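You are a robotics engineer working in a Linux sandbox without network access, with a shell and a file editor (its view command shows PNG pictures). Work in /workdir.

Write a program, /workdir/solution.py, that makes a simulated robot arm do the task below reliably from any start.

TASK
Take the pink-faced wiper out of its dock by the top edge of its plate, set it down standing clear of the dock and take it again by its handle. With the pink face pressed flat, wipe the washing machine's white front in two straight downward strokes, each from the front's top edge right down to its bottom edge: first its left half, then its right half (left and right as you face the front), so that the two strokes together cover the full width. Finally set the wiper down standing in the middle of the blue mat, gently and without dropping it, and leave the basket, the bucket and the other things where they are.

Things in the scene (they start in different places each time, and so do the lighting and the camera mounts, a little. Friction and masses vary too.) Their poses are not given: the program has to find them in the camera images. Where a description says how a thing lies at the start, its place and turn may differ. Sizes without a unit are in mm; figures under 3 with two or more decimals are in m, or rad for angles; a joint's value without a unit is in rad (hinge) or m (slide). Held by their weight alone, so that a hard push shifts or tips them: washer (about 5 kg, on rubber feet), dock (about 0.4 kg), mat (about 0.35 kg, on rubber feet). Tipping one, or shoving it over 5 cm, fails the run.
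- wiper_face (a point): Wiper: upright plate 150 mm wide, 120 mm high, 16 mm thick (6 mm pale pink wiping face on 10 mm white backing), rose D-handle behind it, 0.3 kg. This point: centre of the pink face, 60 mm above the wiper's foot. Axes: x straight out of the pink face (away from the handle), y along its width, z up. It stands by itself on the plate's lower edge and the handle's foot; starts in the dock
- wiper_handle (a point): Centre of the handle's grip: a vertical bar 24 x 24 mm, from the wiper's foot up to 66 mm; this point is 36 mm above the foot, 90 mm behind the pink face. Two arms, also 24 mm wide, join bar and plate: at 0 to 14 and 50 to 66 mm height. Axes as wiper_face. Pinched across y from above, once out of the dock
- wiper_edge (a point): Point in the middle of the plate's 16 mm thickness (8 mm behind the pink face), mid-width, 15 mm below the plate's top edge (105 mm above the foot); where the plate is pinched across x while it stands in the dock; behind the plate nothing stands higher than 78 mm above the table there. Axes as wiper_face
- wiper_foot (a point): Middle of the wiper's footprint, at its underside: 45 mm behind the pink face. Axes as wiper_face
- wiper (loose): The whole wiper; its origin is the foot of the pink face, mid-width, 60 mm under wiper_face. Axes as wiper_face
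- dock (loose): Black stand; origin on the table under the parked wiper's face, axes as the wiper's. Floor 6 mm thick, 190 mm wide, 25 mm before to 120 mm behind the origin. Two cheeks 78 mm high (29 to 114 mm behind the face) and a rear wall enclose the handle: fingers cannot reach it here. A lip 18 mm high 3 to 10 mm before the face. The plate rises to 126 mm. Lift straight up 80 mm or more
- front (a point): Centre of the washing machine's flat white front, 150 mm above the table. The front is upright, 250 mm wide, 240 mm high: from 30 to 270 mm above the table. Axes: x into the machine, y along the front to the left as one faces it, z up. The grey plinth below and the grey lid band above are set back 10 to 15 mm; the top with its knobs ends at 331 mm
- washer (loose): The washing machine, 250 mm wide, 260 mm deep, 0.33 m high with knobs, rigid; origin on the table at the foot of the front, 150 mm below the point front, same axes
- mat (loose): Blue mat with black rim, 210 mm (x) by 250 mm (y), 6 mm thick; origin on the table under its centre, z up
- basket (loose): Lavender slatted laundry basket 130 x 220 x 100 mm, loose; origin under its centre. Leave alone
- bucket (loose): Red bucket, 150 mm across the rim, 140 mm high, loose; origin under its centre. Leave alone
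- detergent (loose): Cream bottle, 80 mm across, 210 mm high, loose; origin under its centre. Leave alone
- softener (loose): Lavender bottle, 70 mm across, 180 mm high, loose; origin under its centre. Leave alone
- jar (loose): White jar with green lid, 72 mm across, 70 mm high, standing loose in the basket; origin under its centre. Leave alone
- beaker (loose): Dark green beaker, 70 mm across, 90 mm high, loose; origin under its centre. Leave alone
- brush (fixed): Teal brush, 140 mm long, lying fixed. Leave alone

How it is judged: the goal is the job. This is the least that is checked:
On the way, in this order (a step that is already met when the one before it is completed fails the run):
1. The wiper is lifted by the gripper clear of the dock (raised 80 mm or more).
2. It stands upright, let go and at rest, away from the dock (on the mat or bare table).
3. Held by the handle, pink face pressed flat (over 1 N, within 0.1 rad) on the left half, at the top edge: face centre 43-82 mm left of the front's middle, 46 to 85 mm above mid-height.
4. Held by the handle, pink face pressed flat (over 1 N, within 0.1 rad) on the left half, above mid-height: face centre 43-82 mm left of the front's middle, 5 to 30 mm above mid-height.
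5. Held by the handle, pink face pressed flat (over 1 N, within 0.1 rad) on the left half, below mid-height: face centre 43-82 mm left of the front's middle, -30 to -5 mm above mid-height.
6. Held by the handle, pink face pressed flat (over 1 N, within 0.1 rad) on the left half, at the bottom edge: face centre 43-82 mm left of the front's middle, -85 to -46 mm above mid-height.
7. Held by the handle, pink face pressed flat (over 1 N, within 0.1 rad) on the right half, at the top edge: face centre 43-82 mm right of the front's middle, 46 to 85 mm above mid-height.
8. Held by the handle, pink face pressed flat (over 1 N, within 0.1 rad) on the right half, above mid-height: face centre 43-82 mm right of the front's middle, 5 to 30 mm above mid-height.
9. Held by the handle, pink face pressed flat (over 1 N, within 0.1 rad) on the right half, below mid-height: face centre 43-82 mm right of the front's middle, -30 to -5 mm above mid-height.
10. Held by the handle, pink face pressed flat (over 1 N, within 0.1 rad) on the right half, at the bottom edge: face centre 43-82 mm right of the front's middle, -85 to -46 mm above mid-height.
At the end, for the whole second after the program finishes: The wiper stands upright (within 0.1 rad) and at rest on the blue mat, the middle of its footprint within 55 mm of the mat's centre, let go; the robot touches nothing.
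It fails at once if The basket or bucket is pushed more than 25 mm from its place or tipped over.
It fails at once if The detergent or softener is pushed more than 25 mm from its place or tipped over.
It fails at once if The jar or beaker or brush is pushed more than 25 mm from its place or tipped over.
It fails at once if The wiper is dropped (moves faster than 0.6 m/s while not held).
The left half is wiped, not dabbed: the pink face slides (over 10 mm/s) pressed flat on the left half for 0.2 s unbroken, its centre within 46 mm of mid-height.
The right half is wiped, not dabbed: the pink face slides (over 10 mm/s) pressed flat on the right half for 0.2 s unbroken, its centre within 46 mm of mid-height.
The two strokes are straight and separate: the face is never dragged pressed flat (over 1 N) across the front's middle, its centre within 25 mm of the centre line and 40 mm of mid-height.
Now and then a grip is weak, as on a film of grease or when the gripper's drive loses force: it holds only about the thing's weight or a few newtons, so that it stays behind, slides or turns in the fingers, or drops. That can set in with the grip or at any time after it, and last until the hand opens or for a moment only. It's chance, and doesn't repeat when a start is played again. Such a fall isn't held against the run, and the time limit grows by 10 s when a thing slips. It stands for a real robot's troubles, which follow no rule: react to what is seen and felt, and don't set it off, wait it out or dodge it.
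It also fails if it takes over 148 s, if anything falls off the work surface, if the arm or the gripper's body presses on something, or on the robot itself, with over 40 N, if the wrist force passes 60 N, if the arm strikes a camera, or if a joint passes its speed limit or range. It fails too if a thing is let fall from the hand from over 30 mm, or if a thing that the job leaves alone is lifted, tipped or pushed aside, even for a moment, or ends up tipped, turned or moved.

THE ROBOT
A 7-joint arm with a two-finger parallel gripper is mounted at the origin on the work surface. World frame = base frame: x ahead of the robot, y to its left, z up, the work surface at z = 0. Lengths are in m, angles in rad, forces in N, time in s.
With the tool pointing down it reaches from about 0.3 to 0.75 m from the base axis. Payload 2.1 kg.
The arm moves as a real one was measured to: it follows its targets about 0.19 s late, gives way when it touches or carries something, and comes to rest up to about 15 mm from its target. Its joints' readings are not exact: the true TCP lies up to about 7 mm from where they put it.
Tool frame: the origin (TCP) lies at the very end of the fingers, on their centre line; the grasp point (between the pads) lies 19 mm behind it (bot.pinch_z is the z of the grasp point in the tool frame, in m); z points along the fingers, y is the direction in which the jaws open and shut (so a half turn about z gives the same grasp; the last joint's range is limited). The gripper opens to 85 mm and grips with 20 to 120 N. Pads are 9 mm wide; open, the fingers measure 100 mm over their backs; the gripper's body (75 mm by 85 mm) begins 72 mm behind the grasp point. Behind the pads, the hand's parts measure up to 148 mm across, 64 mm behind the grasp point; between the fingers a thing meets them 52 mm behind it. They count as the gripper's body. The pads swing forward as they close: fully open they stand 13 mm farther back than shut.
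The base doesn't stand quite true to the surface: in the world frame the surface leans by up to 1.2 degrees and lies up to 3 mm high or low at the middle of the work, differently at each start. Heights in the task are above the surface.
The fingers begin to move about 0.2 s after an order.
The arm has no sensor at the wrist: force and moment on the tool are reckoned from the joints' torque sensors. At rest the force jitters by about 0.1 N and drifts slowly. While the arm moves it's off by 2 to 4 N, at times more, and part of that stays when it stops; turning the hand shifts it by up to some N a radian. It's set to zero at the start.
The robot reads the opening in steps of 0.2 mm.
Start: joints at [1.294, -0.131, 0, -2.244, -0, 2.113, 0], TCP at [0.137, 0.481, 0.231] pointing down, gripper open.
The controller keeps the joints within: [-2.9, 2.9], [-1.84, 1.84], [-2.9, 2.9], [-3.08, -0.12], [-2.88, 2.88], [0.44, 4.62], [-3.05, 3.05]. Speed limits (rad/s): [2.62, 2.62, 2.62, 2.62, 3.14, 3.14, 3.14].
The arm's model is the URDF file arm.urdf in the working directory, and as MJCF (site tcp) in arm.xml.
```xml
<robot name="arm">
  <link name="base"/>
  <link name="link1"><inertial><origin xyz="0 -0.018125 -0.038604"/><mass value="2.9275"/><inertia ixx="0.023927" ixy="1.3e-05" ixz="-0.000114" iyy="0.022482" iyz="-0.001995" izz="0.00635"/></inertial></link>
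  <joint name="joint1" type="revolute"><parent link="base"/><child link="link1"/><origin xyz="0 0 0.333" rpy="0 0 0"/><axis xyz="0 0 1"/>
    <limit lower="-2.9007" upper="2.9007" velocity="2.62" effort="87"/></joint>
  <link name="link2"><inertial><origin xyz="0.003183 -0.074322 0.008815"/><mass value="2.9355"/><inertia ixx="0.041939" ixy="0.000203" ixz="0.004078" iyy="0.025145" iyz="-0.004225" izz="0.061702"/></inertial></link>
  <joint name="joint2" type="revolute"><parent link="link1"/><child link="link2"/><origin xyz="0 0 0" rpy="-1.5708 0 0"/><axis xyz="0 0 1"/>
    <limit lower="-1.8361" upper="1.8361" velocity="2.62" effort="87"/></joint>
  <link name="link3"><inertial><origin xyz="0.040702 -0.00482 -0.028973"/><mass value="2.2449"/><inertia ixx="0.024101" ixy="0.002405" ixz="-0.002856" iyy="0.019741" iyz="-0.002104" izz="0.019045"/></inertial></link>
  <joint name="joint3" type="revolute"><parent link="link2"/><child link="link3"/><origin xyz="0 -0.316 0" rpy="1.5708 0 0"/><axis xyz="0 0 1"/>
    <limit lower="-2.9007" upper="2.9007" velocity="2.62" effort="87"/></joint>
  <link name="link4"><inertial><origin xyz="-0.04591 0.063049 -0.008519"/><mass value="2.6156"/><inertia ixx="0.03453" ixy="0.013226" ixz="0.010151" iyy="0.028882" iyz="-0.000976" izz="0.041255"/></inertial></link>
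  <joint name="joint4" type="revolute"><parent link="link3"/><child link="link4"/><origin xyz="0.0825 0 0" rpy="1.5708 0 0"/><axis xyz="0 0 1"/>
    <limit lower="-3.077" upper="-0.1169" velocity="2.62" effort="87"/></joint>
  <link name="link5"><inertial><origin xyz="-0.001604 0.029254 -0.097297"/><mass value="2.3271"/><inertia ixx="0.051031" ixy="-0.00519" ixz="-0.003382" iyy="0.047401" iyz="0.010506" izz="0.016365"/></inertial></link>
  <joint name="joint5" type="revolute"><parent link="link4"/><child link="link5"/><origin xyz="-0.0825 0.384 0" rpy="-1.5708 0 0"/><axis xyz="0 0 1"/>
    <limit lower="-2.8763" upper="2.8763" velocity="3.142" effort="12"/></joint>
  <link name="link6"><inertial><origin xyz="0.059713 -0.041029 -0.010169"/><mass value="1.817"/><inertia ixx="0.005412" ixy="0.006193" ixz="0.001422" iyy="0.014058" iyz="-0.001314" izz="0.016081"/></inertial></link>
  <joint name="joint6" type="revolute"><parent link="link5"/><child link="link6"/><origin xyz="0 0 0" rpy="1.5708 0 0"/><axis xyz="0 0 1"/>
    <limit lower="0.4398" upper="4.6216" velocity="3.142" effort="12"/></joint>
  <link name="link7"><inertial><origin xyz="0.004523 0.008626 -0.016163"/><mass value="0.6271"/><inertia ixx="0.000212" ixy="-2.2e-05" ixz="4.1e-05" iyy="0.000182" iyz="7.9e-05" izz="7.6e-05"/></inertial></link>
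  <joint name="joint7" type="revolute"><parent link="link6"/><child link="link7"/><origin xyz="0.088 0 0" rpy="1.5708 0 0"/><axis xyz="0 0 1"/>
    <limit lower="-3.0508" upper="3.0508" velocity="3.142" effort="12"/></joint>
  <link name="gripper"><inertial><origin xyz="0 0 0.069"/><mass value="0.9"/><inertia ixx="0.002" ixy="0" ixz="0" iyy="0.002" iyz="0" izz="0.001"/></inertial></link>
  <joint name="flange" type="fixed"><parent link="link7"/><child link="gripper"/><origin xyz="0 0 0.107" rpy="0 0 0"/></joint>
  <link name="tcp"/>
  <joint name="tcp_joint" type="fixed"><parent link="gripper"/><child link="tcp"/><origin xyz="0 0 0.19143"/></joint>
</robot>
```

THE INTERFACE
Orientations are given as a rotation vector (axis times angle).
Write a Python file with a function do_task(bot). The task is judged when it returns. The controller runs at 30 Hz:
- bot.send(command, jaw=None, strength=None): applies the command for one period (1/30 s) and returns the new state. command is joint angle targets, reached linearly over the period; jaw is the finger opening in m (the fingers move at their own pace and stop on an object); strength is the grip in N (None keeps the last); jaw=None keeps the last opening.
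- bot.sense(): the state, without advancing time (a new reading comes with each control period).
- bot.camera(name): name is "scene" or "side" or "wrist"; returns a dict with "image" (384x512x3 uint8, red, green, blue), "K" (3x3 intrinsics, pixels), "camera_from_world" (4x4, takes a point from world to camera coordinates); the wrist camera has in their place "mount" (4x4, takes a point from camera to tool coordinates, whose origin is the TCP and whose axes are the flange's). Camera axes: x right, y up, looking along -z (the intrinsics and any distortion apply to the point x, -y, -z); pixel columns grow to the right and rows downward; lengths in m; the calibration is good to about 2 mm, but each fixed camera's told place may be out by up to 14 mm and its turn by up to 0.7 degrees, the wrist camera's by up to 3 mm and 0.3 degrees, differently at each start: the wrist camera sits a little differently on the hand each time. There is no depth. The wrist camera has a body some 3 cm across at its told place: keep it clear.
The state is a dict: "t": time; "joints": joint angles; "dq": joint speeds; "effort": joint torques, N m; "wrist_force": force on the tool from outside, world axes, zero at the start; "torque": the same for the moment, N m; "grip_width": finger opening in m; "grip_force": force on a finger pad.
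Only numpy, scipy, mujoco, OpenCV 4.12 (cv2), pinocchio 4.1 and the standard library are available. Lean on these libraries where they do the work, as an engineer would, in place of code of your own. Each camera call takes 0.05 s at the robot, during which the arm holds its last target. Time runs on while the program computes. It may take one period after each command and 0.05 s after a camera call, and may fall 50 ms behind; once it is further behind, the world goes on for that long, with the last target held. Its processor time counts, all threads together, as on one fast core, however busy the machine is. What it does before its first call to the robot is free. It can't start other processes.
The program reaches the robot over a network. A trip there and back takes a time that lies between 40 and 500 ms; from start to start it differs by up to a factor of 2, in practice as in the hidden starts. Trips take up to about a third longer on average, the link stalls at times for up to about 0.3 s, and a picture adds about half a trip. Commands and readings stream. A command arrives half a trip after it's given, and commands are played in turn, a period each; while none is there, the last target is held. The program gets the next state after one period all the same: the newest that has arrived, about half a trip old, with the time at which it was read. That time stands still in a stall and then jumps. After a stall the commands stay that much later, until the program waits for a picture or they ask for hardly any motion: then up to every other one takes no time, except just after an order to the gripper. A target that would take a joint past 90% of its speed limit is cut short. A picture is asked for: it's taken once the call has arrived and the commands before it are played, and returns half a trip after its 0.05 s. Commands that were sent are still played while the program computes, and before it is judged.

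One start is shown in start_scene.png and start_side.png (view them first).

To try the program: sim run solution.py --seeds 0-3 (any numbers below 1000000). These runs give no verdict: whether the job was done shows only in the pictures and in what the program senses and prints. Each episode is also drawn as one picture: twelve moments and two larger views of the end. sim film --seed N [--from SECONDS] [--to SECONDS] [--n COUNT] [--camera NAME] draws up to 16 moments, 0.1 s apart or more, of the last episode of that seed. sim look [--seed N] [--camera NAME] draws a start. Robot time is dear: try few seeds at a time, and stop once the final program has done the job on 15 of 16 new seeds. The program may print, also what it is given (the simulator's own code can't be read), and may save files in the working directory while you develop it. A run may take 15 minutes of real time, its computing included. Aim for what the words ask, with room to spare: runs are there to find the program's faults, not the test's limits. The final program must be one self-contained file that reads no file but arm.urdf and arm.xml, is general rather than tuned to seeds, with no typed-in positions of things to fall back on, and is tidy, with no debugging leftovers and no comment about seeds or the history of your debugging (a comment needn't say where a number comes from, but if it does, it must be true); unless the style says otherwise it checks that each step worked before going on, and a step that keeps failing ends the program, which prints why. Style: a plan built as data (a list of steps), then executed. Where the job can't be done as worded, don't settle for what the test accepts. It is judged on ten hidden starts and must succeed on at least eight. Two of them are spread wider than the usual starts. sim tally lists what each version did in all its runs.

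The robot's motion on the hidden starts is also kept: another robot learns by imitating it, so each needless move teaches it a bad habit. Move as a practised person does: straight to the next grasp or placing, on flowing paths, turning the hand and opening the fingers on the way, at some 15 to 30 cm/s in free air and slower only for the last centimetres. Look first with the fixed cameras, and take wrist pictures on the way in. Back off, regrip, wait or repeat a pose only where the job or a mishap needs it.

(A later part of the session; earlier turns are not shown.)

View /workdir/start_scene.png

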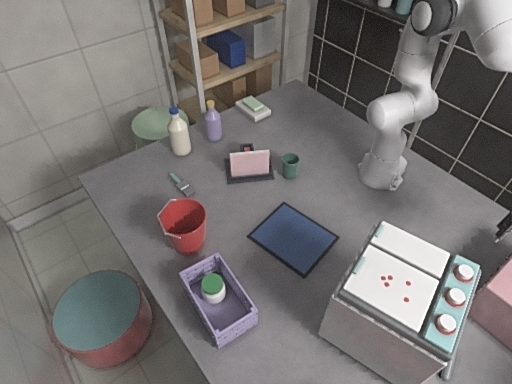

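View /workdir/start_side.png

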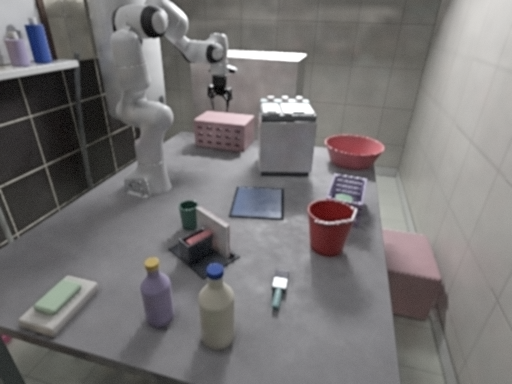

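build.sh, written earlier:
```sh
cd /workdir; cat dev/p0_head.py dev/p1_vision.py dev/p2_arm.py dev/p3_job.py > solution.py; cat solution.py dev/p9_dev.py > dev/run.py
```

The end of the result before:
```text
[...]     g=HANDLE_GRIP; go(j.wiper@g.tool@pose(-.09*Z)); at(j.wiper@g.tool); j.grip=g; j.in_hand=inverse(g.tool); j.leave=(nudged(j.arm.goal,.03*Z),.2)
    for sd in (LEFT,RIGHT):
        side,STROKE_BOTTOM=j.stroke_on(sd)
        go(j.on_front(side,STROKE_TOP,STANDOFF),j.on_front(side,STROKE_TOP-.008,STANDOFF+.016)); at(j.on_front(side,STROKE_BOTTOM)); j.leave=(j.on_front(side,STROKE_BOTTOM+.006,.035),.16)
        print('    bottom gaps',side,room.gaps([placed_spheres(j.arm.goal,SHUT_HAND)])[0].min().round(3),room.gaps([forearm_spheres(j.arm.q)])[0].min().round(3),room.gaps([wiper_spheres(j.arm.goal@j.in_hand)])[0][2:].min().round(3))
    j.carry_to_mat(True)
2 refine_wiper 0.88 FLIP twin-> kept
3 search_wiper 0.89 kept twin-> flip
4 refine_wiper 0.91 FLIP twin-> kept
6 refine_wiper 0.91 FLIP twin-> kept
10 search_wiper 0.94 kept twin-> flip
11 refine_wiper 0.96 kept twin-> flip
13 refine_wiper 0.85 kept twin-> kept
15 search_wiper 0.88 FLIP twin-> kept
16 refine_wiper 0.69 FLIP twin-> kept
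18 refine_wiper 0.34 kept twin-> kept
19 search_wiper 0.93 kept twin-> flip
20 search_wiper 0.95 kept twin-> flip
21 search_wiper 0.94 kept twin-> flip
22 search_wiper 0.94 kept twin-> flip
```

```bash
cd /workdir && cat > dev/t11.py <<'E'
from lib import *
L=load('f2_0'); W=World({p[0]:view(p) for p in L['pics'][:2]}); last={i:(n,r) for n,i,r in L['notes']}; ims=[]
for i in (2,6,13,16):
    v=view(L['pics'][i]); o={**W.bodies(),hand_outline(L['pics'][i][2]['grip_width']):v.tool}; im=cv2.resize(np.dstack([v.likeness(ROSE)*255,v.likeness(PINK)*120,v.light*40]).astype(np.uint8),None,fx=2,fy=2)
    for T,c in ((last[i][1][1],(0,255,0)),(last[i][1][1]@pose(2*FACE,np.pi*X),(0,0,255))):
        placed = seen_from(v.pose, {**o, WIPER: T}); local = apply(placed[WIPER], WIPER.skin[WIPER.skin[:, 3] == ROSE, :3]); px=v.project(local)
        seen = v.contains(px, 2) & (cast(v.rays(px), placed)[0] > local[:, 2] - 7e-4); rose=sample(v.likeness(ROSE),px[None])[0]
        print(i,seen.sum(),rose[seen].sum())
        for u in px[seen]: cv2.circle(im,tuple((2*u+.5).astype(int).tolist()),2,c,-1)
    ims.append(im)
grid(ims,2)
E
python3 dev/t11.py
```

View /workdir/pics/z.png

```text
2 46 21.673313
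2 38 29.379284
6 53 32.05551
6 45 33.16591
13 53 37.591698
13 45 34.44792
16 50 24.0
16 46 45.186405
```

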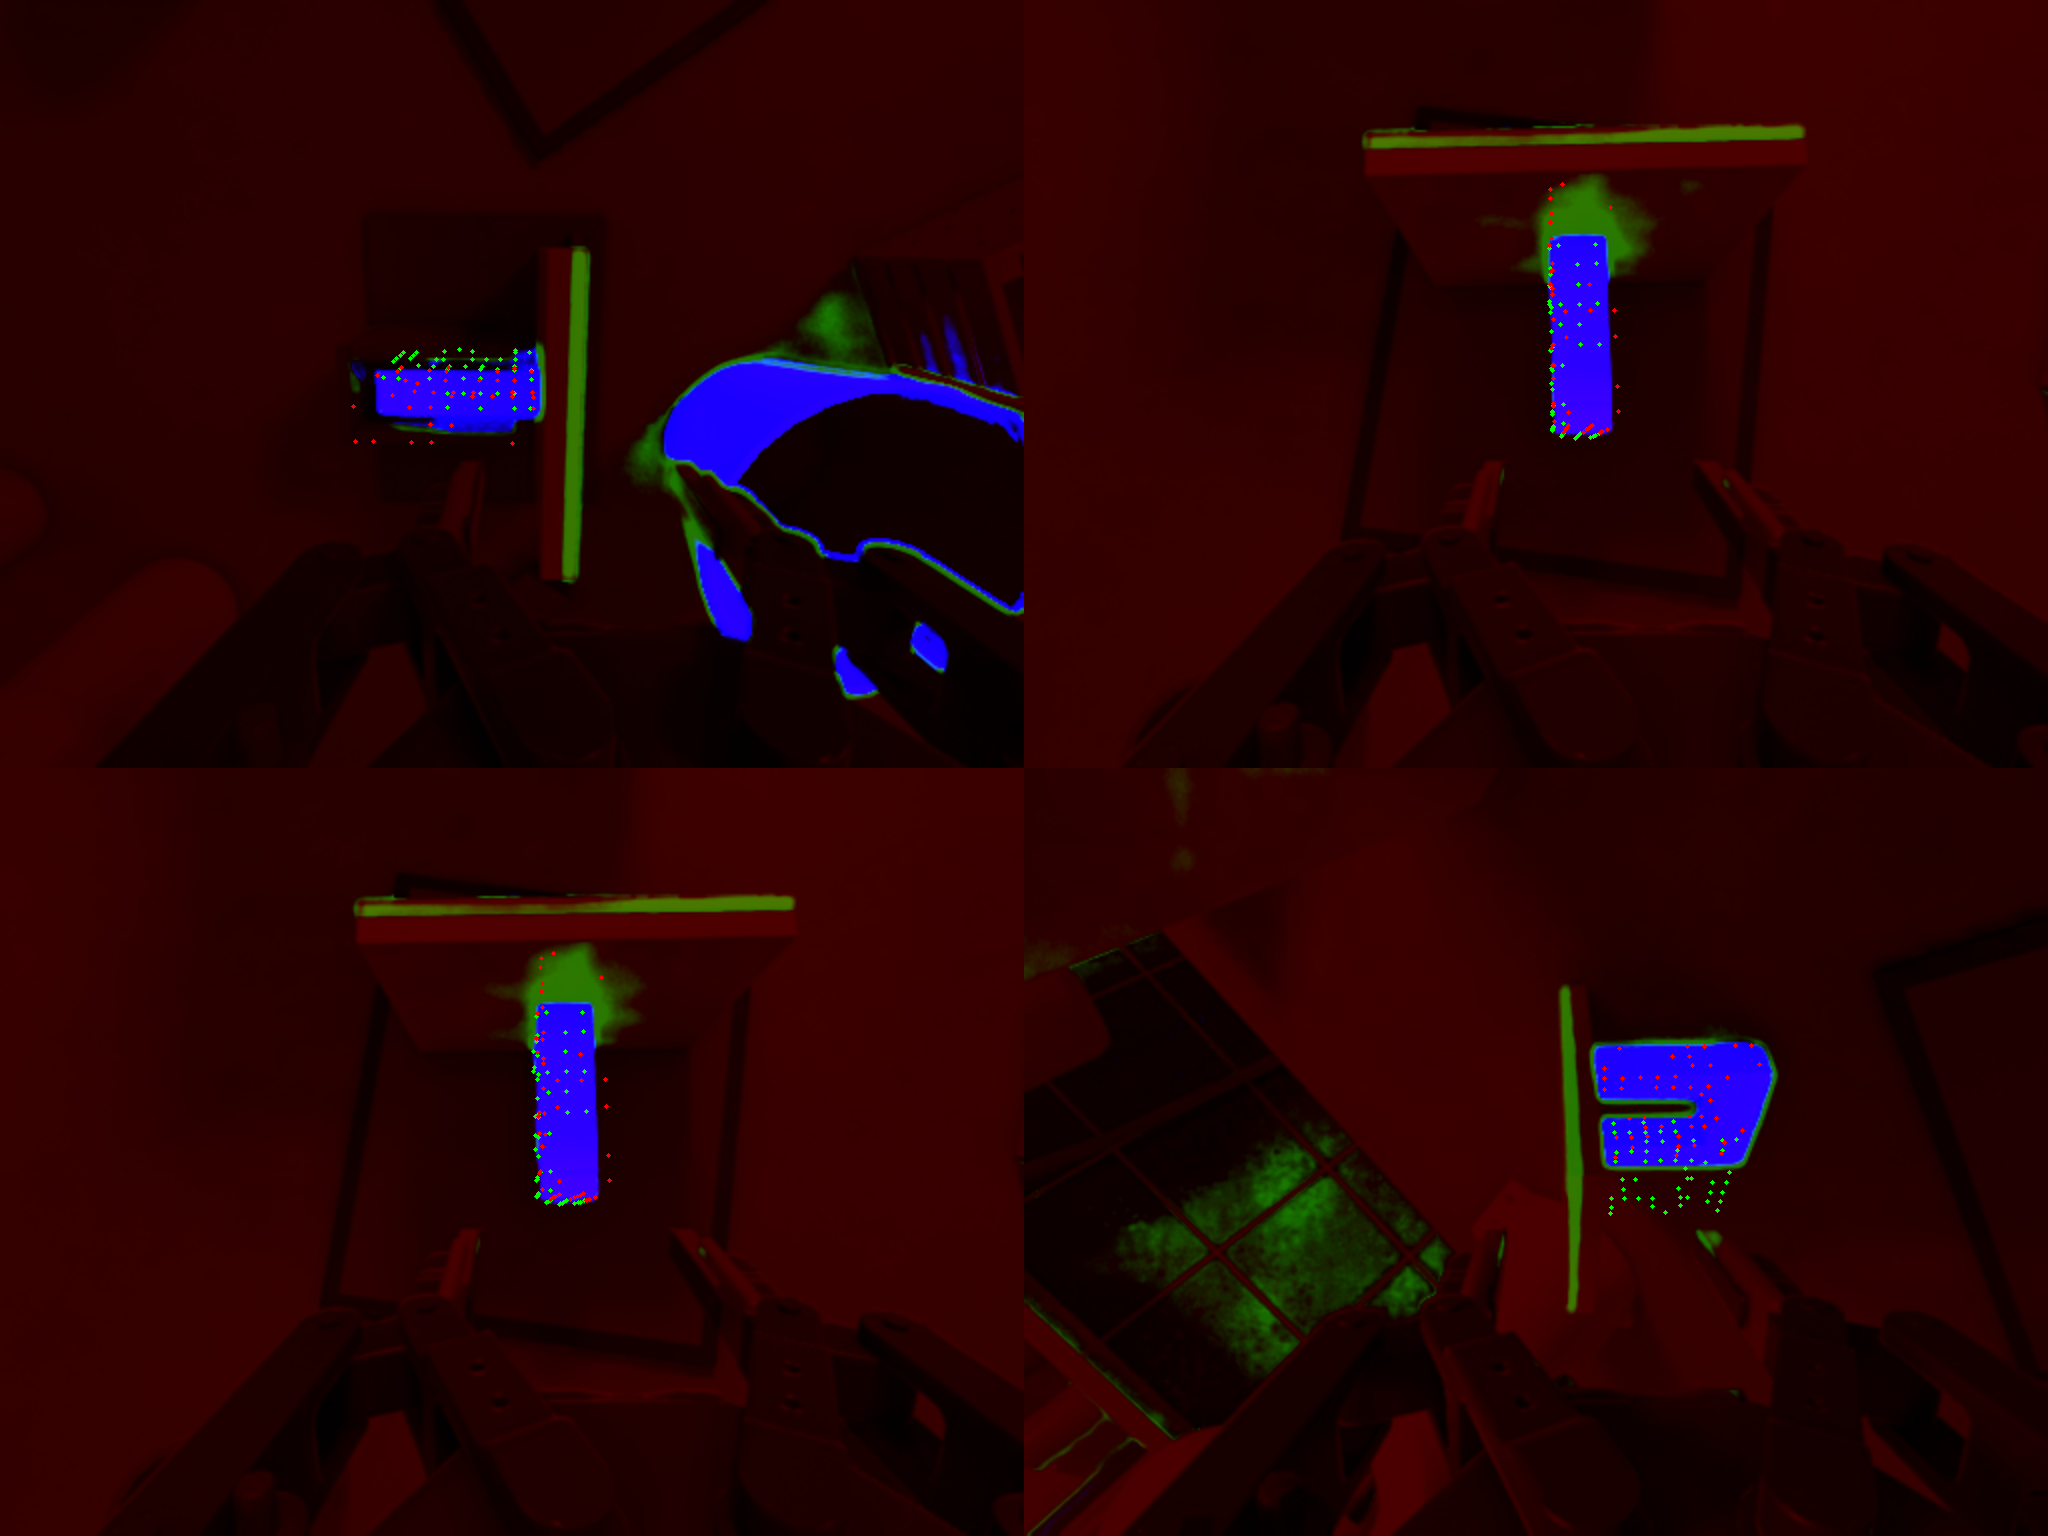

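```bash
cd /workdir && cat > dev/ed.py <<'E'
def sub(p, pairs):
    s=open(p).read()
    for a,b in pairs:
        assert s.count(a)==1,(p,a,s.count(a))
        s=s.replace(a,b)
    open(p,'w').write(s)
def between(p,a,b,new):
    s=open(p).read(); i=s.index(a); j=s.index(b,i); open(p,'w').write(s[:i]+new+s[j:])
E
python3 - <<'E'
import sys; sys.path.insert(0,'dev'); from ed import *
between('dev/p1_vision.py','def right_way_up','def search_wiper','''def right_way_up(view, camera, wiper, expected, others):
    """A lying plate looks the same end for end: the handle's colour tells which way it lies."""
    if tilt(wiper) < 1.2:
        return wiper
    pixels = np.mgrid[:view.size[0]:5, :view.size[1]:5].reshape(2, -1).T
    rose = 2 * sample(view.likeness(ROSE), pixels[None])[0] - 1

    def support(T):
        paint = cast(view.rays(pixels), seen_from(camera, {**others, WIPER: T}))[1]
        return rose[paint == ROSE].sum() - norm(difference(T, expected)[3:])

    return max(wiper, wiper @ pose(2 * FACE, np.pi * X), key=support)


''')
E
sh dev/build.sh; python3 dev/t10.py
cat > dev/mock.py <<'E'
# kinematic mock: perfect vision, drops at random rests; checks that recovery can be planned
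from lib import *
class FB:
    def sense(s): return dict(joints=np.array([1.294,-.131,0,-2.244,0,2.113,0]),t=0)
rng=np.random.default_rng(int(sys.argv[2]) if len(sys.argv)>2 else 0); res=Counter()
for s in eval(sys.argv[1]):
    d=load(f's{s}'); w=World({n:View(d[n]) for n in('scene','side')}); cache=None
    for k,rest in enumerate(RESTS):
      for where in ('front','dock'):
        j=Job(FB()); j.world=w; j.untouched=False; j.done={'surveyed'}|({'undocked'} if where=='front' else set()); log=[]; arm=j.arm; clock=[0]
        if cache: j.__dict__['regrasps']=cache
        room=Room(w)
        for _ in range(100):
            if where=='front': c=apply(w[WASHER],[rng.uniform(-.2,-.06),rng.uniform(-.08,.08),0]); h=heading(w[WASHER])+rng.normal()*.35; 
            else: u=rng.uniform(.3,1); c=(1-u)*w[DOCK][:3,3]+u*w[MAT][:3,3]; h=(1-u)*heading(w[DOCK])+u*heading(w[WASHER])+rng.normal()*.35
            T=w.table()@pose([c[0],c[1],0],h*Z)@rest
            if MAT.distance(apply(inverse(w[MAT])@T,WIPER_POINTS)).min()<.002: T=nudged(T,MAT_TOP*Z)
            if room.gaps([wiper_spheres(T)])[0][1:].min()>.001: break
        j.wiper=T
        def move(legs,blend=.5,until=None,at_end=None):
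            p=Path(arm.goal,legs,blend); clock[0]+=p.duration
            for u in np.arange(0,p.duration+.1,.1): arm.q=KIN.solve(p(u),arm.q,3)
            arm.goal=p(p.duration); arm.state=dict(arm.state,joints=arm.q); assert KIN.reaches(arm.goal,arm.q),'unreached'
        arm.move=move
        def hold(sec,until=None): arm.state=dict(arm.state,grip_force=100,grip_width=.02); return True
        arm.hold=hold
        j.look_at_wiper=lambda: clock.__setitem__(0,clock[0]+1.5)
        def lg(): clock[0]+=.8; j.wiper=arm.tool@j.in_hand; return False
        j.look_at_grip=lg
        def sd():
            move([(j.place@inverse(j.in_hand),.03)]); j.wiper=j.place; log.append(int(np.argmax([r[2,:3]@j.wiper[2,:3] for r in RESTS]))); j.forget_grip(); j.leave=(arm.goal@pose(-.06*Z),NEAR)
        j.set_down=sd
        arm.goal=pose([T[0,3],T[1,3],.4],heading(w[WASHER])*Z+np.pi*Z)@DOWN; arm.q=KIN.posture(arm.goal); t=time.process_time()
        if arm.q is None: arm.goal=pose([.45,0,.35],heading(w[WASHER])*Z+np.pi*Z)@DOWN; arm.q=KIN.posture(arm.goal)
        try:
            j.overlook(); j.stand_up()
            if 'undocked' not in j.done: j.take(EDGE_GRIPS); j.carry_to_mat(False); j.stand_clear()
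            j.take([HANDLE_GRIP]); j.line_up(LEFT); out='ok'
        except (Failure,AssertionError) as e: out=str(e)
        cache=j.__dict__.get('regrasps'); res[k,where,out]+=1
        print(s,k,where,out,log,'%.0fs cpu %.1f'%(clock[0],time.process_time()-t),apply(inverse(w[WASHER]),apply(T,WIPER_MIDDLE))[:2],flush=True)
for k in sorted(res): print(k,res[k])
E
nproc; for r in "range(0,3)" "range(3,6)" "range(6,9)" "range(9,12)"; do python3 dev/mock.py "$r" > "/tmp/m_$r.txt" 2>&1 & done; wait; cat /tmp/m_*.txt | grep -v '^('
```

```text
2 refine_wiper 0.88 kept twin-> kept
3 search_wiper 0.89 kept twin-> kept
4 refine_wiper 0.91 kept twin-> kept
6 refine_wiper 0.91 kept twin-> kept
10 search_wiper 0.94 kept twin-> flip
11 refine_wiper 0.96 kept twin-> flip
13 refine_wiper 0.85 kept twin-> kept
15 search_wiper 0.88 FLIP twin-> kept
16 refine_wiper 0.69 FLIP twin-> kept
18 refine_wiper 0.34 kept twin-> kept
19 search_wiper 0.93 kept twin-> kept
20 search_wiper 0.95 kept twin-> kept
21 search_wiper 0.94 kept twin-> kept
22 search_wiper 0.94 kept twin-> kept
4
0 0 front ok [0] 19s cpu 19.1 [-0.0913 -0.0324]
0 0 dock ok [0] 18s cpu 0.4 [-0.296   0.1731]
0 1 front ok [1, 0] 25s cpu 1.4 [-0.0979  0.007 ]
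0 1 dock ok [0] 17s cpu 0.8 [-0.3219  0.1797]
0 2 front ok [0] 22s cpu 2.7 [-0.08   -0.0746]
0 2 dock ok [0] 21s cpu 0.9 [-0.372   0.2758]
0 3 front unreached [3] 17s cpu 1.6 [-0.1242 -0.032 ]
0 3 dock unreached [3] 17s cpu 1.6 [-0.3333  0.2015]
0 4 front the wiper lies where the hand cannot take it [] 1s cpu 0.2 [-0.1138 -0.0186]
0 4 dock the wiper lies where the hand cannot take it [] 1s cpu 0.2 [-0.309  0.155]
1 0 front ok [] 7s cpu 0.2 [-0.0889  0.0287]
1 0 dock ok [0] 18s cpu 0.4 [-0.3693 -0.0761]
1 1 front ok [1, 0] 26s cpu 20.7 [-0.1264 -0.0303]
1 1 dock ok [0] 17s cpu 1.2 [-0.1998 -0.1181]
1 2 front ok [0] 20s cpu 1.4 [-0.1498  0.0115]
1 2 dock ok [0] 20s cpu 1.4 [-0.2738 -0.103 ]
1 3 front ok [0] 19s cpu 2.0 [-0.1452  0.0624]
1 3 dock ok [3, 0] 27s cpu 1.8 [-0.2665 -0.1045]
1 4 front the wiper lies where the hand cannot take it [] 1s cpu 0.1 [-0.1789 -0.0079]
1 4 dock the wiper lies where the hand cannot take it [] 1s cpu 0.2 [-0.3651 -0.0844]
2 0 front ok [] 8s cpu 0.3 [-0.1269 -0.0368]
2 0 dock ok [0] 18s cpu 0.5 [-0.3416 -0.1177]
2 1 front ok [1, 0] 25s cpu 20.0 [-0.1058 -0.0481]
2 1 dock ok [0] 17s cpu 1.4 [-0.3543 -0.1094]
2 2 front ok [0] 20s cpu 1.4 [-0.1383  0.0727]
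2 2 dock ok [0] 19s cpu 1.5 [-0.3005 -0.0615]
2 3 front ok [0] 19s cpu 1.5 [-0.1355  0.0412]
2 3 dock ok [0] 19s cpu 1.5 [-0.369  -0.1224]
2 4 front ok [2, 0] 29s cpu 2.2 [-0.1419  0.0375]
2 4 dock ok [2, 0] 30s cpu 2.2 [-0.3097 -0.0698]
3 0 front ok [] 8s cpu 0.2 [-0.0913 -0.0325]
3 0 dock ok [0] 18s cpu 0.6 [-0.2061 -0.0002]
3 1 front ok [1, 0] 25s cpu 16.1 [-0.0979  0.0069]
3 1 dock ok [0] 21s cpu 1.1 [-0.2377  0.0037]
3 2 front ok [0] 25s cpu 3.5 [-0.08   -0.0747]
3 2 dock ok [0] 24s cpu 3.0 [-0.3249  0.0807]
3 3 front there is no clear way for the hand [3, 0] 19s cpu 4.7 [-0.1242 -0.0321]
3 3 dock there is no clear way for the hand [0] 12s cpu 3.1 [-0.2575  0.0211]
3 4 front the wiper lies where the hand cannot take it [] 1s cpu 0.2 [-0.1139 -0.0187]
3 4 dock there is no clear way for the hand [3, 0] 23s cpu 4.4 [-0.2153 -0.0162]
4 0 front ok [] 7s cpu 0.3 [-0.089   0.0288]
4 0 dock ok [0] 18s cpu 0.6 [-0.352   0.1132]
4 1 front ok [1, 0] 24s cpu 19.6 [-0.1265 -0.0303]
4 1 dock ok [0] 17s cpu 1.2 [-0.2862  0.0115]
4 2 front ok [0] 20s cpu 1.5 [-0.1499  0.0115]
4 2 dock ok [0] 20s cpu 1.3 [-0.3197  0.0527]
4 3 front ok [3, 0] 27s cpu 3.2 [-0.1452  0.0625]
4 3 dock ok [3, 0] 28s cpu 3.3 [-0.3164  0.0487]
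4 4 front the wiper lies where the hand cannot take it [] 1s cpu 0.2 [-0.179  -0.0079]
4 4 dock ok [3, 0] 30s cpu 2.9 [-0.3608  0.1035]
5 0 front ok [] 8s cpu 0.3 [-0.1269 -0.0368]
5 0 dock ok [0] 18s cpu 0.6 [-0.3435 -0.0253]
5 1 front ok [1, 0] 25s cpu 22.5 [-0.1059 -0.0481]
5 1 dock ok [0] 21s cpu 1.7 [-0.4322 -0.0333]
5 2 front ok [0] 19s cpu 1.2 [-0.1119  0.0683]
5 2 dock ok [0] 20s cpu 1.2 [-0.2437 -0.0043]
5 3 front ok [0] 19s cpu 2.0 [-0.0939 -0.0004]
5 3 dock ok [0] 19s cpu 1.4 [-0.2976 -0.0126]
5 4 front the wiper lies where the hand cannot take it [] 1s cpu 0.2 [-0.0971  0.0338]
5 4 dock ok [1, 0] 32s cpu 4.5 [-0.5123 -0.0455]
6 0 front ok [] 8s cpu 0.3 [-0.0913 -0.0324]
6 0 dock ok [0] 18s cpu 0.6 [-0.1827  0.0033]
6 1 front ok [1, 0] 25s cpu 13.8 [-0.0978  0.007 ]
6 1 dock ok [0] 17s cpu 1.2 [-0.2197 -0.0004]
6 2 front ok [0] 20s cpu 2.1 [-0.0799 -0.0746]
6 2 dock ok [0] 20s cpu 1.2 [-0.3434  0.0289]
6 3 front there is no clear way for the hand [3, 0] 19s cpu 3.6 [-0.1242 -0.032 ]
6 3 dock there is no clear way for the hand [3, 0] 19s cpu 3.6 [-0.3719  0.0357]
6 4 front the wiper lies where the hand cannot take it [] 1s cpu 0.1 [-0.1061  0.0236]
6 4 dock ok [3, 0] 32s cpu 4.0 [-0.3032  0.0194]
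7 0 front ok [] 7s cpu 0.2 [-0.0428  0.0312]
7 0 dock ok [0] 17s cpu 0.4 [-0.2889  0.1283]
7 1 front ok [1, 0] 24s cpu 15.9 [-0.181   0.0354]
7 1 dock ok [0] 17s cpu 1.4 [-0.3826  0.1206]
7 2 front ok [0] 19s cpu 1.4 [-0.0754  0.0694]
7 2 dock ok [0] 20s cpu 1.4 [-0.3316  0.1271]
7 3 front ok [0] 19s cpu 1.4 [-0.1168 -0.0259]
7 3 dock ok [0] 19s cpu 1.3 [-0.2694  0.135 ]
7 4 front ok [3, 0] 32s cpu 11.3 [-0.1128 -0.0666]
7 4 dock the wiper lies where the hand cannot take it [] 1s cpu 0.1 [-0.2895  0.1324]
8 0 front ok [] 8s cpu 0.2 [-0.0593 -0.0793]
8 0 dock ok [0] 17s cpu 0.4 [-0.3551  0.0143]
8 1 front ok [1, 0] 25s cpu 17.7 [-0.0885 -0.0431]
8 1 dock ok [0] 17s cpu 1.3 [-0.3272  0.0113]
8 2 front ok [0] 19s cpu 1.5 [-0.1873  0.0129]
8 2 dock ok [0] 19s cpu 1.5 [-0.2778  0.0019]
8 3 front ok [0] 18s cpu 1.5 [-0.0681 -0.0216]
8 3 dock ok [3, 0] 27s cpu 2.2 [-0.2857  0.0034]
8 4 front the wiper lies where the hand cannot take it [] 1s cpu 0.1 [-0.1384  0.0727]
8 4 dock the wiper lies where the hand cannot take it [] 1s cpu 0.1 [-0.2182 -0.0095]
9 0 front ok [0] 17s cpu 15.1 [-0.0913 -0.0323]
9 0 dock ok [0] 18s cpu 0.6 [-0.1387  0.1399]
9 1 front the wiper will not stand [1, 1, 1, 1] 30s cpu 11.8 [-0.0978  0.007 ]
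9 1 dock the wiper will not stand [1, 1, 1, 1] 30s cpu 12.4 [-0.1758  0.1301]
9 2 front ok [0] 19s cpu 2.0 [-0.1754  0.0582]
9 2 dock ok [0] 20s cpu 2.0 [-0.2766  0.1236]
9 3 front ok [3, 0] 26s cpu 2.0 [-0.1094  0.0185]
9 3 dock ok [0] 19s cpu 1.2 [-0.1403  0.1324]
9 4 front the wiper lies where the hand cannot take it [] 1s cpu 0.1 [-0.104   0.0241]
9 4 dock the wiper lies where the hand cannot take it [] 1s cpu 0.2 [-0.2592  0.1248]
10 0 front ok [] 8s cpu 0.3 [-0.0792  0.0065]
10 0 dock ok [0] 18s cpu 0.6 [-0.4046 -0.0868]
10 1 front ok [1, 0] 25s cpu 20.3 [-0.1549  0.0151]
10 1 dock ok [0] 17s cpu 1.5 [-0.4399 -0.0813]
10 2 front ok [0] 21s cpu 1.7 [-0.1682  0.0197]
10 2 dock ok [0] 20s cpu 1.5 [-0.3683 -0.1032]
10 3 front there is no clear way for the hand [0] 12s cpu 6.2 [-0.1665  0.0602]
10 3 dock there is no clear way for the hand [3, 0] 20s cpu 6.7 [-0.4489 -0.0786]
10 4 front the wiper lies where the hand cannot take it [] 1s cpu 0.2 [-0.137   0.0474]
10 4 dock the wiper lies where the hand cannot take it [] 1s cpu 9.0 [-0.4092 -0.0907]
11 0 front ok [] 8s cpu 0.3 [-0.0881 -0.0392]
11 0 dock ok [0] 17s cpu 0.6 [-0.3231 -0.1518]
11 1 front ok [1, 0] 25s cpu 22.9 [-0.112   0.0683]
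11 1 dock ok [0] 17s cpu 1.0 [-0.1858 -0.1386]
11 2 front ok [0] 19s cpu 1.3 [-0.094  -0.0004]
11 2 dock ok [0] 19s cpu 1.3 [-0.228  -0.1374]
11 3 front ok [0] 19s cpu 1.3 [-0.0972  0.0338]
11 3 dock ok [3, 0] 28s cpu 1.6 [-0.3956 -0.1327]
11 4 front the wiper lies where the hand cannot take it [] 1s cpu 0.1 [-0.1792  0.0756]
11 4 dock the wiper lies where the hand cannot take it [] 1s cpu 0.1 [-0.2188 -0.1377]
```

```bash
cd /workdir && python3 - <<'E'
import sys; sys.path.insert(0,'dev'); from ed import *
sub('dev/mock.py',[("        try:\n            j.overlook()","""        if len(sys.argv)>3:
            if k not in eval(sys.argv[3]): continue
            _r=getattr(Room,'_r',Room.route); Room._r=_r
            def rt(self,a,goal,*x,**kw):
                try: r=_r(self,a,goal,*x,**kw); ok='ok'
                except Failure as e: r=e; ok='FAIL'
                print('      route',ok,'q',a.q.round(2),'->',KIN.posture(goal).round(2),goal[:3,3].round(2),'tilt %.2f'%tilt(goal))
                if ok=='FAIL': raise r
                return r
            Room.route=rt
        try:
            j.overlook()""")])
E
(python3 dev/mock.py "[0]" 0 "[3]" > /tmp/a1 & python3 dev/mock.py "[3]" 0 "[3]" >/tmp/a2 & python3 dev/mock.py "[9]" 0 "[1]" > /tmp/a3 & python3 dev/mock.py "[10]" 0 "[3]" > /tmp/a4; wait); for f in /tmp/a1 /tmp/a2 /tmp/a3 /tmp/a4; do head -24 $f; echo; done
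```

```text
      route ok q [ 0.21  0.35 -0.   -1.23 -0.02  1.59  1.42] -> [ 0.11  0.55 -0.   -1.25 -0.02  1.81  1.33] [0.71 0.08 0.25] tilt 0.00
      route ok q [ 0.11  0.55 -0.   -1.25 -0.02  1.81  1.33] -> [-0.14  0.82  0.   -1.12  0.6   1.74 -0.39] [0.73 0.06 0.16] tilt 0.63
      route ok q [ 0.11  0.55 -0.   -1.25 -0.02  1.81  1.33] -> [-0.14  0.82  0.   -1.12  0.6   1.74 -0.39] [0.73 0.06 0.16] tilt 0.63
      route ok q [-0.06  0.85  0.   -1.25  0.64  1.91 -0.43] -> [-0.2   0.19 -0.   -2.28  1.18  2.88  0.  ] [ 0.63 -0.13  0.13] tilt 0.62
      route ok q [-0.06  0.85  0.   -1.25  0.64  1.91 -0.43] -> [-0.2   0.19 -0.   -2.28  1.18  2.88  0.  ] [ 0.63 -0.13  0.13] tilt 0.62
      route ok q [-0.19  0.27  0.   -2.24  1.35  2.9  -0.16] -> [-0.69  0.72  0.   -1.44  0.83  1.6   0.07] [ 0.61 -0.21  0.15] tilt 0.99
      route ok q [-0.19  0.27  0.   -2.24  1.35  2.9  -0.16] -> [-0.69  0.72  0.   -1.44  0.83  1.6   0.07] [ 0.61 -0.21  0.15] tilt 0.99
      route ok q [-0.58  0.71  0.   -1.59  0.91  1.75  0.02] -> [-0.08  0.1   0.   -2.78  0.11  3.63 -0.06] [ 0.55 -0.07  0.13] tilt 0.74
      route ok q [-0.58  0.71  0.   -1.59  0.91  1.75  0.02] -> [-0.08  0.1   0.   -2.78  0.11  3.63 -0.06] [ 0.55 -0.07  0.13] tilt 0.74
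0 3 front unreached [3] 17s cpu 13.0 [-0.1242 -0.032 ]
      route ok q [-0.23 -0.12 -0.   -1.84 -0.02  1.74  0.98] -> [-0.33  0.14 -0.   -1.86 -0.02  2.01  0.88] [ 0.57 -0.19  0.25] tilt 0.00
      route ok q [-0.33  0.14 -0.   -1.86 -0.02  2.01  0.88] -> [-0.63  0.38 -0.   -1.8   0.61  1.91 -0.58] [ 0.56 -0.22  0.17] tilt 0.63
      route ok q [-0.33  0.14 -0.   -1.86 -0.02  2.01  0.88] -> [-0.63  0.38 -0.   -1.8   0.61  1.91 -0.58] [ 0.56 -0.22  0.17] tilt 0.63
      route ok q [-0.54  0.44  0.   -1.9   0.69  2.08 -0.63] -> [-0.2   0.19 -0.   -2.28  1.18  2.88  0.  ] [ 0.63 -0.13  0.13] tilt 0.62
      route ok q [-0.54  0.44  0.   -1.9   0.69  2.08 -0.63] -> [-0.2   0.19 -0.   -2.28  1.18  2.88  0.  ] [ 0.63 -0.13  0.13] tilt 0.62
      route ok q [-0.19  0.27  0.   -2.24  1.35  2.9  -0.16] -> [-0.69  0.72  0.   -1.44  0.83  1.6   0.07] [ 0.61 -0.21  0.15] tilt 0.99
      route ok q [-0.19  0.27  0.   -2.24  1.35  2.9  -0.16] -> [-0.69  0.72  0.   -1.44  0.83  1.6   0.07] [ 0.61 -0.21  0.15] tilt 0.99
      route ok q [-0.58  0.71  0.   -1.59  0.91  1.75  0.02] -> [-0.08  0.1   0.   -2.78  0.11  3.63 -0.06] [ 0.55 -0.07  0.13] tilt 0.74
      route ok q [-0.58  0.71  0.   -1.59  0.91  1.75  0.02] -> [-0.08  0.1   0.   -2.78  0.11  3.63 -0.06] [ 0.55 -0.07  0.13] tilt 0.74
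0 3 dock unreached [3] 17s cpu 1.3 [-0.3333  0.2015]
(3, 'dock', 'unreached') 1
(3, 'front', 'unreached') 1

      route ok q [ 0.11 -0.13 -0.   -1.85 -0.02  1.74  1.51] -> [-0.01  0.07  0.   -1.95 -0.02  2.03  1.38] [ 0.58 -0.    0.25] tilt 0.00
      route ok q [-0.01  0.07 -0.   -1.95 -0.02  2.03  1.38] -> [-0.31  0.29 -0.   -1.93  0.66  1.99 -0.58] [ 0.59 -0.03  0.17] tilt 0.63
      route ok q [-0.01  0.07 -0.   -1.95 -0.02  2.03  1.38] -> [-0.31  0.29 -0.   -1.93  0.66  1.99 -0.58] [ 0.59 -0.03  0.17] tilt 0.63
      route ok q [-0.2   0.38  0.   -2.    0.76  2.16 -0.63] -> [-0.33  0.13  0.   -2.33  1.11  2.6  -0.3 ] [ 0.59 -0.12  0.14] tilt 0.64
      route ok q [-0.2   0.38  0.   -2.    0.76  2.16 -0.63] -> [-0.33  0.13  0.   -2.33  1.11  2.6  -0.3 ] [ 0.59 -0.12  0.14] tilt 0.64
      route ok q [-0.32  0.2   0.   -2.31  1.21  2.63 -0.42] -> [-0.66  0.96  0.   -1.01  0.68  1.27 -0.  ] [ 0.59 -0.2   0.16] tilt 0.99
      route ok q [-0.32  0.2   0.   -2.31  1.21  2.63 -0.42] -> [-0.66  0.96  0.   -1.01  0.68  1.27 -0.  ] [ 0.59 -0.2   0.16] tilt 0.99
      route ok q [-0.56  0.82  0.   -1.38  0.71  1.5  -0.09] -> [-0.   -0.06 -0.   -2.56  2.34  2.98 -2.5 ] [ 0.52 -0.03  0.13] tilt 0.76
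      route ok q [-0.56  0.82  0.   -1.38  0.71  1.5  -0.09] -> [-0.   -0.06 -0.   -2.56  2.34  2.98 -2.5 ] [ 0.52 -0.03  0.13] tilt 0.76
      route FAIL q [-0.03  0.03 -0.   -2.55  2.49  2.91 -2.68] -> [-0.35  0.42 -0.   -1.81  0.35  2.03  0.84] [ 0.58 -0.13  0.12] tilt 0.38
3 3 front there is no clear way for the hand [3, 0] 19s cpu 12.9 [-0.1242 -0.0321]
      route ok q [-0.12 -0.17 -0.   -1.9  -0.02  1.74  1.27] -> [-0.26  0.04  0.   -1.98 -0.02  2.04  1.13] [ 0.55 -0.15  0.25] tilt 0.00
      route ok q [-0.26  0.04 -0.   -1.98 -0.02  2.04  1.13] -> [-0.58  0.91  0.   -0.97  0.5   1.26 -0.24] [ 0.59 -0.2   0.17] tilt 0.82
      route ok q [-0.26  0.04 -0.   -1.98 -0.02  2.04  1.13] -> [-0.58  0.91  0.   -0.97  0.5   1.26 -0.24] [ 0.59 -0.2   0.17] tilt 0.82
      route ok q [-0.51  0.76  0.   -1.39  0.52  1.53 -0.32] -> [-0.12 -0.09  0.   -2.71  2.62  2.62 -2.86] [ 0.53 -0.03  0.13] tilt 1.01
      route ok q [-0.51  0.76  0.   -1.39  0.52  1.53 -0.32] -> [-0.12 -0.09  0.   -2.71  2.62  2.62 -2.86] [ 0.53 -0.03  0.13] tilt 1.01
      route FAIL q [-0.14  0.02 -0.   -2.71  2.67  2.53 -2.94] -> [-0.35  0.42 -0.   -1.81  0.35  2.03  0.84] [ 0.58 -0.13  0.12] tilt 0.38
3 3 dock there is no clear way for the hand [0] 12s cpu 2.0 [-0.2575  0.0211]
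(3, 'dock', 'there is no clear way for the hand') 1
(3, 'front', 'there is no clear way for the hand') 1

      route ok q [-0.    0.06  0.   -1.63 -0.02  1.7   1.3 ] -> [ 0.02  0.15 -0.   -1.85 -0.02  2.01  1.32] [0.6  0.01 0.25] tilt 0.00
      route ok q [ 0.02  0.15  0.   -1.85 -0.02  2.01  1.32] -> [-0.16  0.2  -0.   -2.06  0.51  2.2   1.25] [0.58 0.   0.16] tilt 0.43
      route ok q [ 0.02  0.15  0.   -1.85 -0.02  2.01  1.32] -> [-0.16  0.2  -0.   -2.06  0.51  2.2   1.25] [0.58 0.   0.16] tilt 0.43
      route ok q [-0.08  0.34  0.   -2.09  0.61  2.38  1.19] -> [-0.12  0.24 -0.   -2.06  0.04  1.88  0.11] [ 0.45 -0.04  0.11] tilt 0.44
      route ok q [-0.08  0.34  0.   -2.09  0.61  2.38  1.19] -> [-0.12  0.24 -0.   -2.06  0.04  1.88  0.11] [ 0.45 -0.04  0.11] tilt 0.44
      route FAIL q [-0.12  0.3   0.   -2.08  0.04  1.96  0.1 ] -> [-0.22 -0.43  0.   -2.88 -2.24  3.12  2.24] [ 0.41 -0.03  0.15] tilt 0.71
      route ok q [-0.12  0.3   0.   -2.08  0.04  1.96  0.1 ] -> [-0.09 -0.16  0.   -2.45 -0.02  2.29  0.17] [ 0.46 -0.04  0.17] tilt 0.01
      route ok q [-0.12  0.3   0.   -2.08  0.04  1.96  0.1 ] -> [-0.09 -0.16  0.   -2.45 -0.02  2.29  0.17] [ 0.46 -0.04  0.17] tilt 0.01
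      route ok q [-0.09  0.02  0.   -2.52 -0.02  2.54  0.17] -> [-0.09 -0.06 -0.   -2.51 -0.02  2.45  0.17] [ 0.46 -0.04  0.11] tilt 0.01
      route ok q [-0.09  0.02  0.   -2.52 -0.02  2.54  0.17] -> [-0.09 -0.06 -0.   -2.51 -0.02  2.45  0.17] [ 0.46 -0.04  0.11] tilt 0.01
      route FAIL q [-0.09  0.02  0.   -2.52 -0.02  2.54  0.17] -> [-0.22 -0.43  0.   -2.88 -2.24  3.12  2.24] [ 0.41 -0.03  0.15] tilt 0.71
      route ok q [-0.09  0.02  0.   -2.52 -0.02  2.54  0.17] -> [-0.09 -0.16  0.   -2.45 -0.02  2.29  0.17] [ 0.46 -0.04  0.17] tilt 0.01
      route ok q [-0.09  0.02  0.   -2.52 -0.02  2.54  0.17] -> [-0.09 -0.16  0.   -2.45 -0.02  2.29  0.17] [ 0.46 -0.04  0.17] tilt 0.01
      route ok q [-0.09  0.02  0.   -2.52 -0.02  2.54  0.17] -> [-0.09 -0.06 -0.   -2.51 -0.02  2.45  0.17] [ 0.46 -0.04  0.11] tilt 0.01
      route ok q [-0.09  0.02  0.   -2.52 -0.02  2.54  0.17] -> [-0.09 -0.06 -0.   -2.51 -0.02  2.45  0.17] [ 0.46 -0.04  0.11] tilt 0.01
      route FAIL q [-0.09  0.02  0.   -2.52 -0.02  2.54  0.17] -> [-0.22 -0.43  0.   -2.88 -2.24  3.12  2.24] [ 0.41 -0.03  0.15] tilt 0.71
      route ok q [-0.09  0.02  0.   -2.52 -0.02  2.54  0.17] -> [-0.09 -0.16  0.   -2.45 -0.02  2.29  0.17] [ 0.46 -0.04  0.17] tilt 0.01
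      route ok q [-0.09  0.02  0.   -2.52 -0.02  2.54  0.17] -> [-0.09 -0.16  0.   -2.45 -0.02  2.29  0.17] [ 0.46 -0.04  0.17] tilt 0.01
      route ok q [-0.09  0.02  0.   -2.52 -0.02  2.54  0.17] -> [-0.09 -0.06 -0.   -2.51 -0.02  2.45  0.17] [ 0.46 -0.04  0.11] tilt 0.01
      route ok q [-0.09  0.02  0.   -2.52 -0.02  2.54  0.17] -> [-0.09 -0.06 -0.   -2.51 -0.02  2.45  0.17] [ 0.46 -0.04  0.11] tilt 0.01
9 1 front the wiper will not stand [1, 1, 1, 1] 30s cpu 19.9 [-0.0978  0.007 ]
      route ok q [-0.21 -0.15 -0.   -1.87 -0.02  1.74  1.09] -> [-0.19 -0.12 -0.   -2.18 -0.02  2.07  1.11] [ 0.5  -0.1   0.25] tilt 0.00
      route ok q [-0.19 -0.12  0.   -2.18 -0.02  2.07  1.11] -> [-0.15 -0.04  0.   -2.31 -0.02  2.28  1.17] [ 0.5  -0.07  0.17] tilt 0.01
      route ok q [-0.19 -0.12  0.   -2.18 -0.02  2.07  1.11] -> [-0.15 -0.04  0.   -2.31 -0.02  2.28  1.17] [ 0.5  -0.07  0.17] tilt 0.01

      route ok q [ 0.2  -0.18 -0.   -1.9  -0.02  1.74  1.82] -> [ 0.05 -0.04  0.   -2.08 -0.02  2.06  1.67] [0.54 0.03 0.25] tilt 0.00
      route ok q [ 0.05 -0.04 -0.   -2.08 -0.02  2.06  1.67] -> [-0.3   0.82 -0.   -1.16  0.53  1.36 -0.23] [ 0.61 -0.02  0.16] tilt 0.84
      route ok q [ 0.05 -0.04 -0.   -2.08 -0.02  2.06  1.67] -> [-0.3   0.82 -0.   -1.16  0.53  1.36 -0.23] [ 0.61 -0.02  0.16] tilt 0.84
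      route ok q [-0.22  0.72  0.   -1.49  0.57  1.59 -0.29] -> [-0.23  0.06  0.   -2.51  2.74  2.71 -2.89] [ 0.57 -0.12  0.13] tilt 0.99
      route ok q [-0.22  0.72  0.   -1.49  0.57  1.59 -0.29] -> [-0.23  0.06  0.   -2.51  2.74  2.71 -2.89] [ 0.57 -0.12  0.13] tilt 0.99
      route FAIL q [-0.25  0.15 -0.   -2.51  2.78  2.63 -2.94] -> [-0.5   0.57  0.   -1.58  0.35  1.96  0.95] [ 0.61 -0.23  0.11] tilt 0.39
10 3 front there is no clear way for the hand [0] 11s cpu 14.9 [-0.1242 -0.032 ]
      route ok q [-0.29  0.05 -0.   -1.64 -0.02  1.7   1.33] -> [-0.4   0.26  0.   -1.69 -0.02  1.96  1.22] [ 0.59 -0.25  0.25] tilt 0.00
      route ok q [-0.4   0.26 -0.   -1.69 -0.02  1.96  1.22] -> [-0.69  0.43 -0.   -1.75  0.67  1.98 -0.47] [ 0.58 -0.28  0.17] tilt 0.64
      route ok q [-0.4   0.26 -0.   -1.69 -0.02  1.96  1.22] -> [-0.69  0.43 -0.   -1.75  0.67  1.98 -0.47] [ 0.58 -0.28  0.17] tilt 0.64
      route ok q [-0.59  0.52  0.   -1.8   0.75  2.14 -0.52] -> [-0.35  0.3   0.   -2.11  1.05  2.69 -0.06] [ 0.65 -0.19  0.13] tilt 0.63
      route ok q [-0.59  0.52  0.   -1.8   0.75  2.14 -0.52] -> [-0.35  0.3   0.   -2.11  1.05  2.69 -0.06] [ 0.65 -0.19  0.13] tilt 0.63
      route ok q [-0.35  0.37  0.   -2.09  1.15  2.71 -0.17] -> [-0.69  0.7   0.   -1.4   0.77  1.72  0.05] [ 0.63 -0.26  0.16] tilt 0.83
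      route ok q [-0.35  0.37  0.   -2.09  1.15  2.71 -0.17] -> [-0.69  0.7   0.   -1.4   0.77  1.72  0.05] [ 0.63 -0.26  0.16] tilt 0.83
      route ok q [-0.59  0.72  0.   -1.51  0.84  1.88  0.01] -> [-0.23  0.06  0.   -2.51  2.74  2.71 -2.89] [ 0.57 -0.12  0.13] tilt 0.99
      route ok q [-0.59  0.72  0.   -1.51  0.84  1.88  0.01] -> [-0.23  0.06  0.   -2.51  2.74  2.71 -2.89] [ 0.57 -0.12  0.13] tilt 0.99
      route FAIL q [-0.25  0.15 -0.   -2.51  2.78  2.63 -2.94] -> [-0.5   0.57  0.   -1.58  0.35  1.96  0.95] [ 0.61 -0.23  0.11] tilt 0.39
10 3 dock there is no clear way for the hand [3, 0] 20s cpu 4.0 [-0.3946 -0.0952]
(3, 'dock', 'there is no clear way for the hand') 1
(3, 'front', 'there is no clear way for the hand') 1
```

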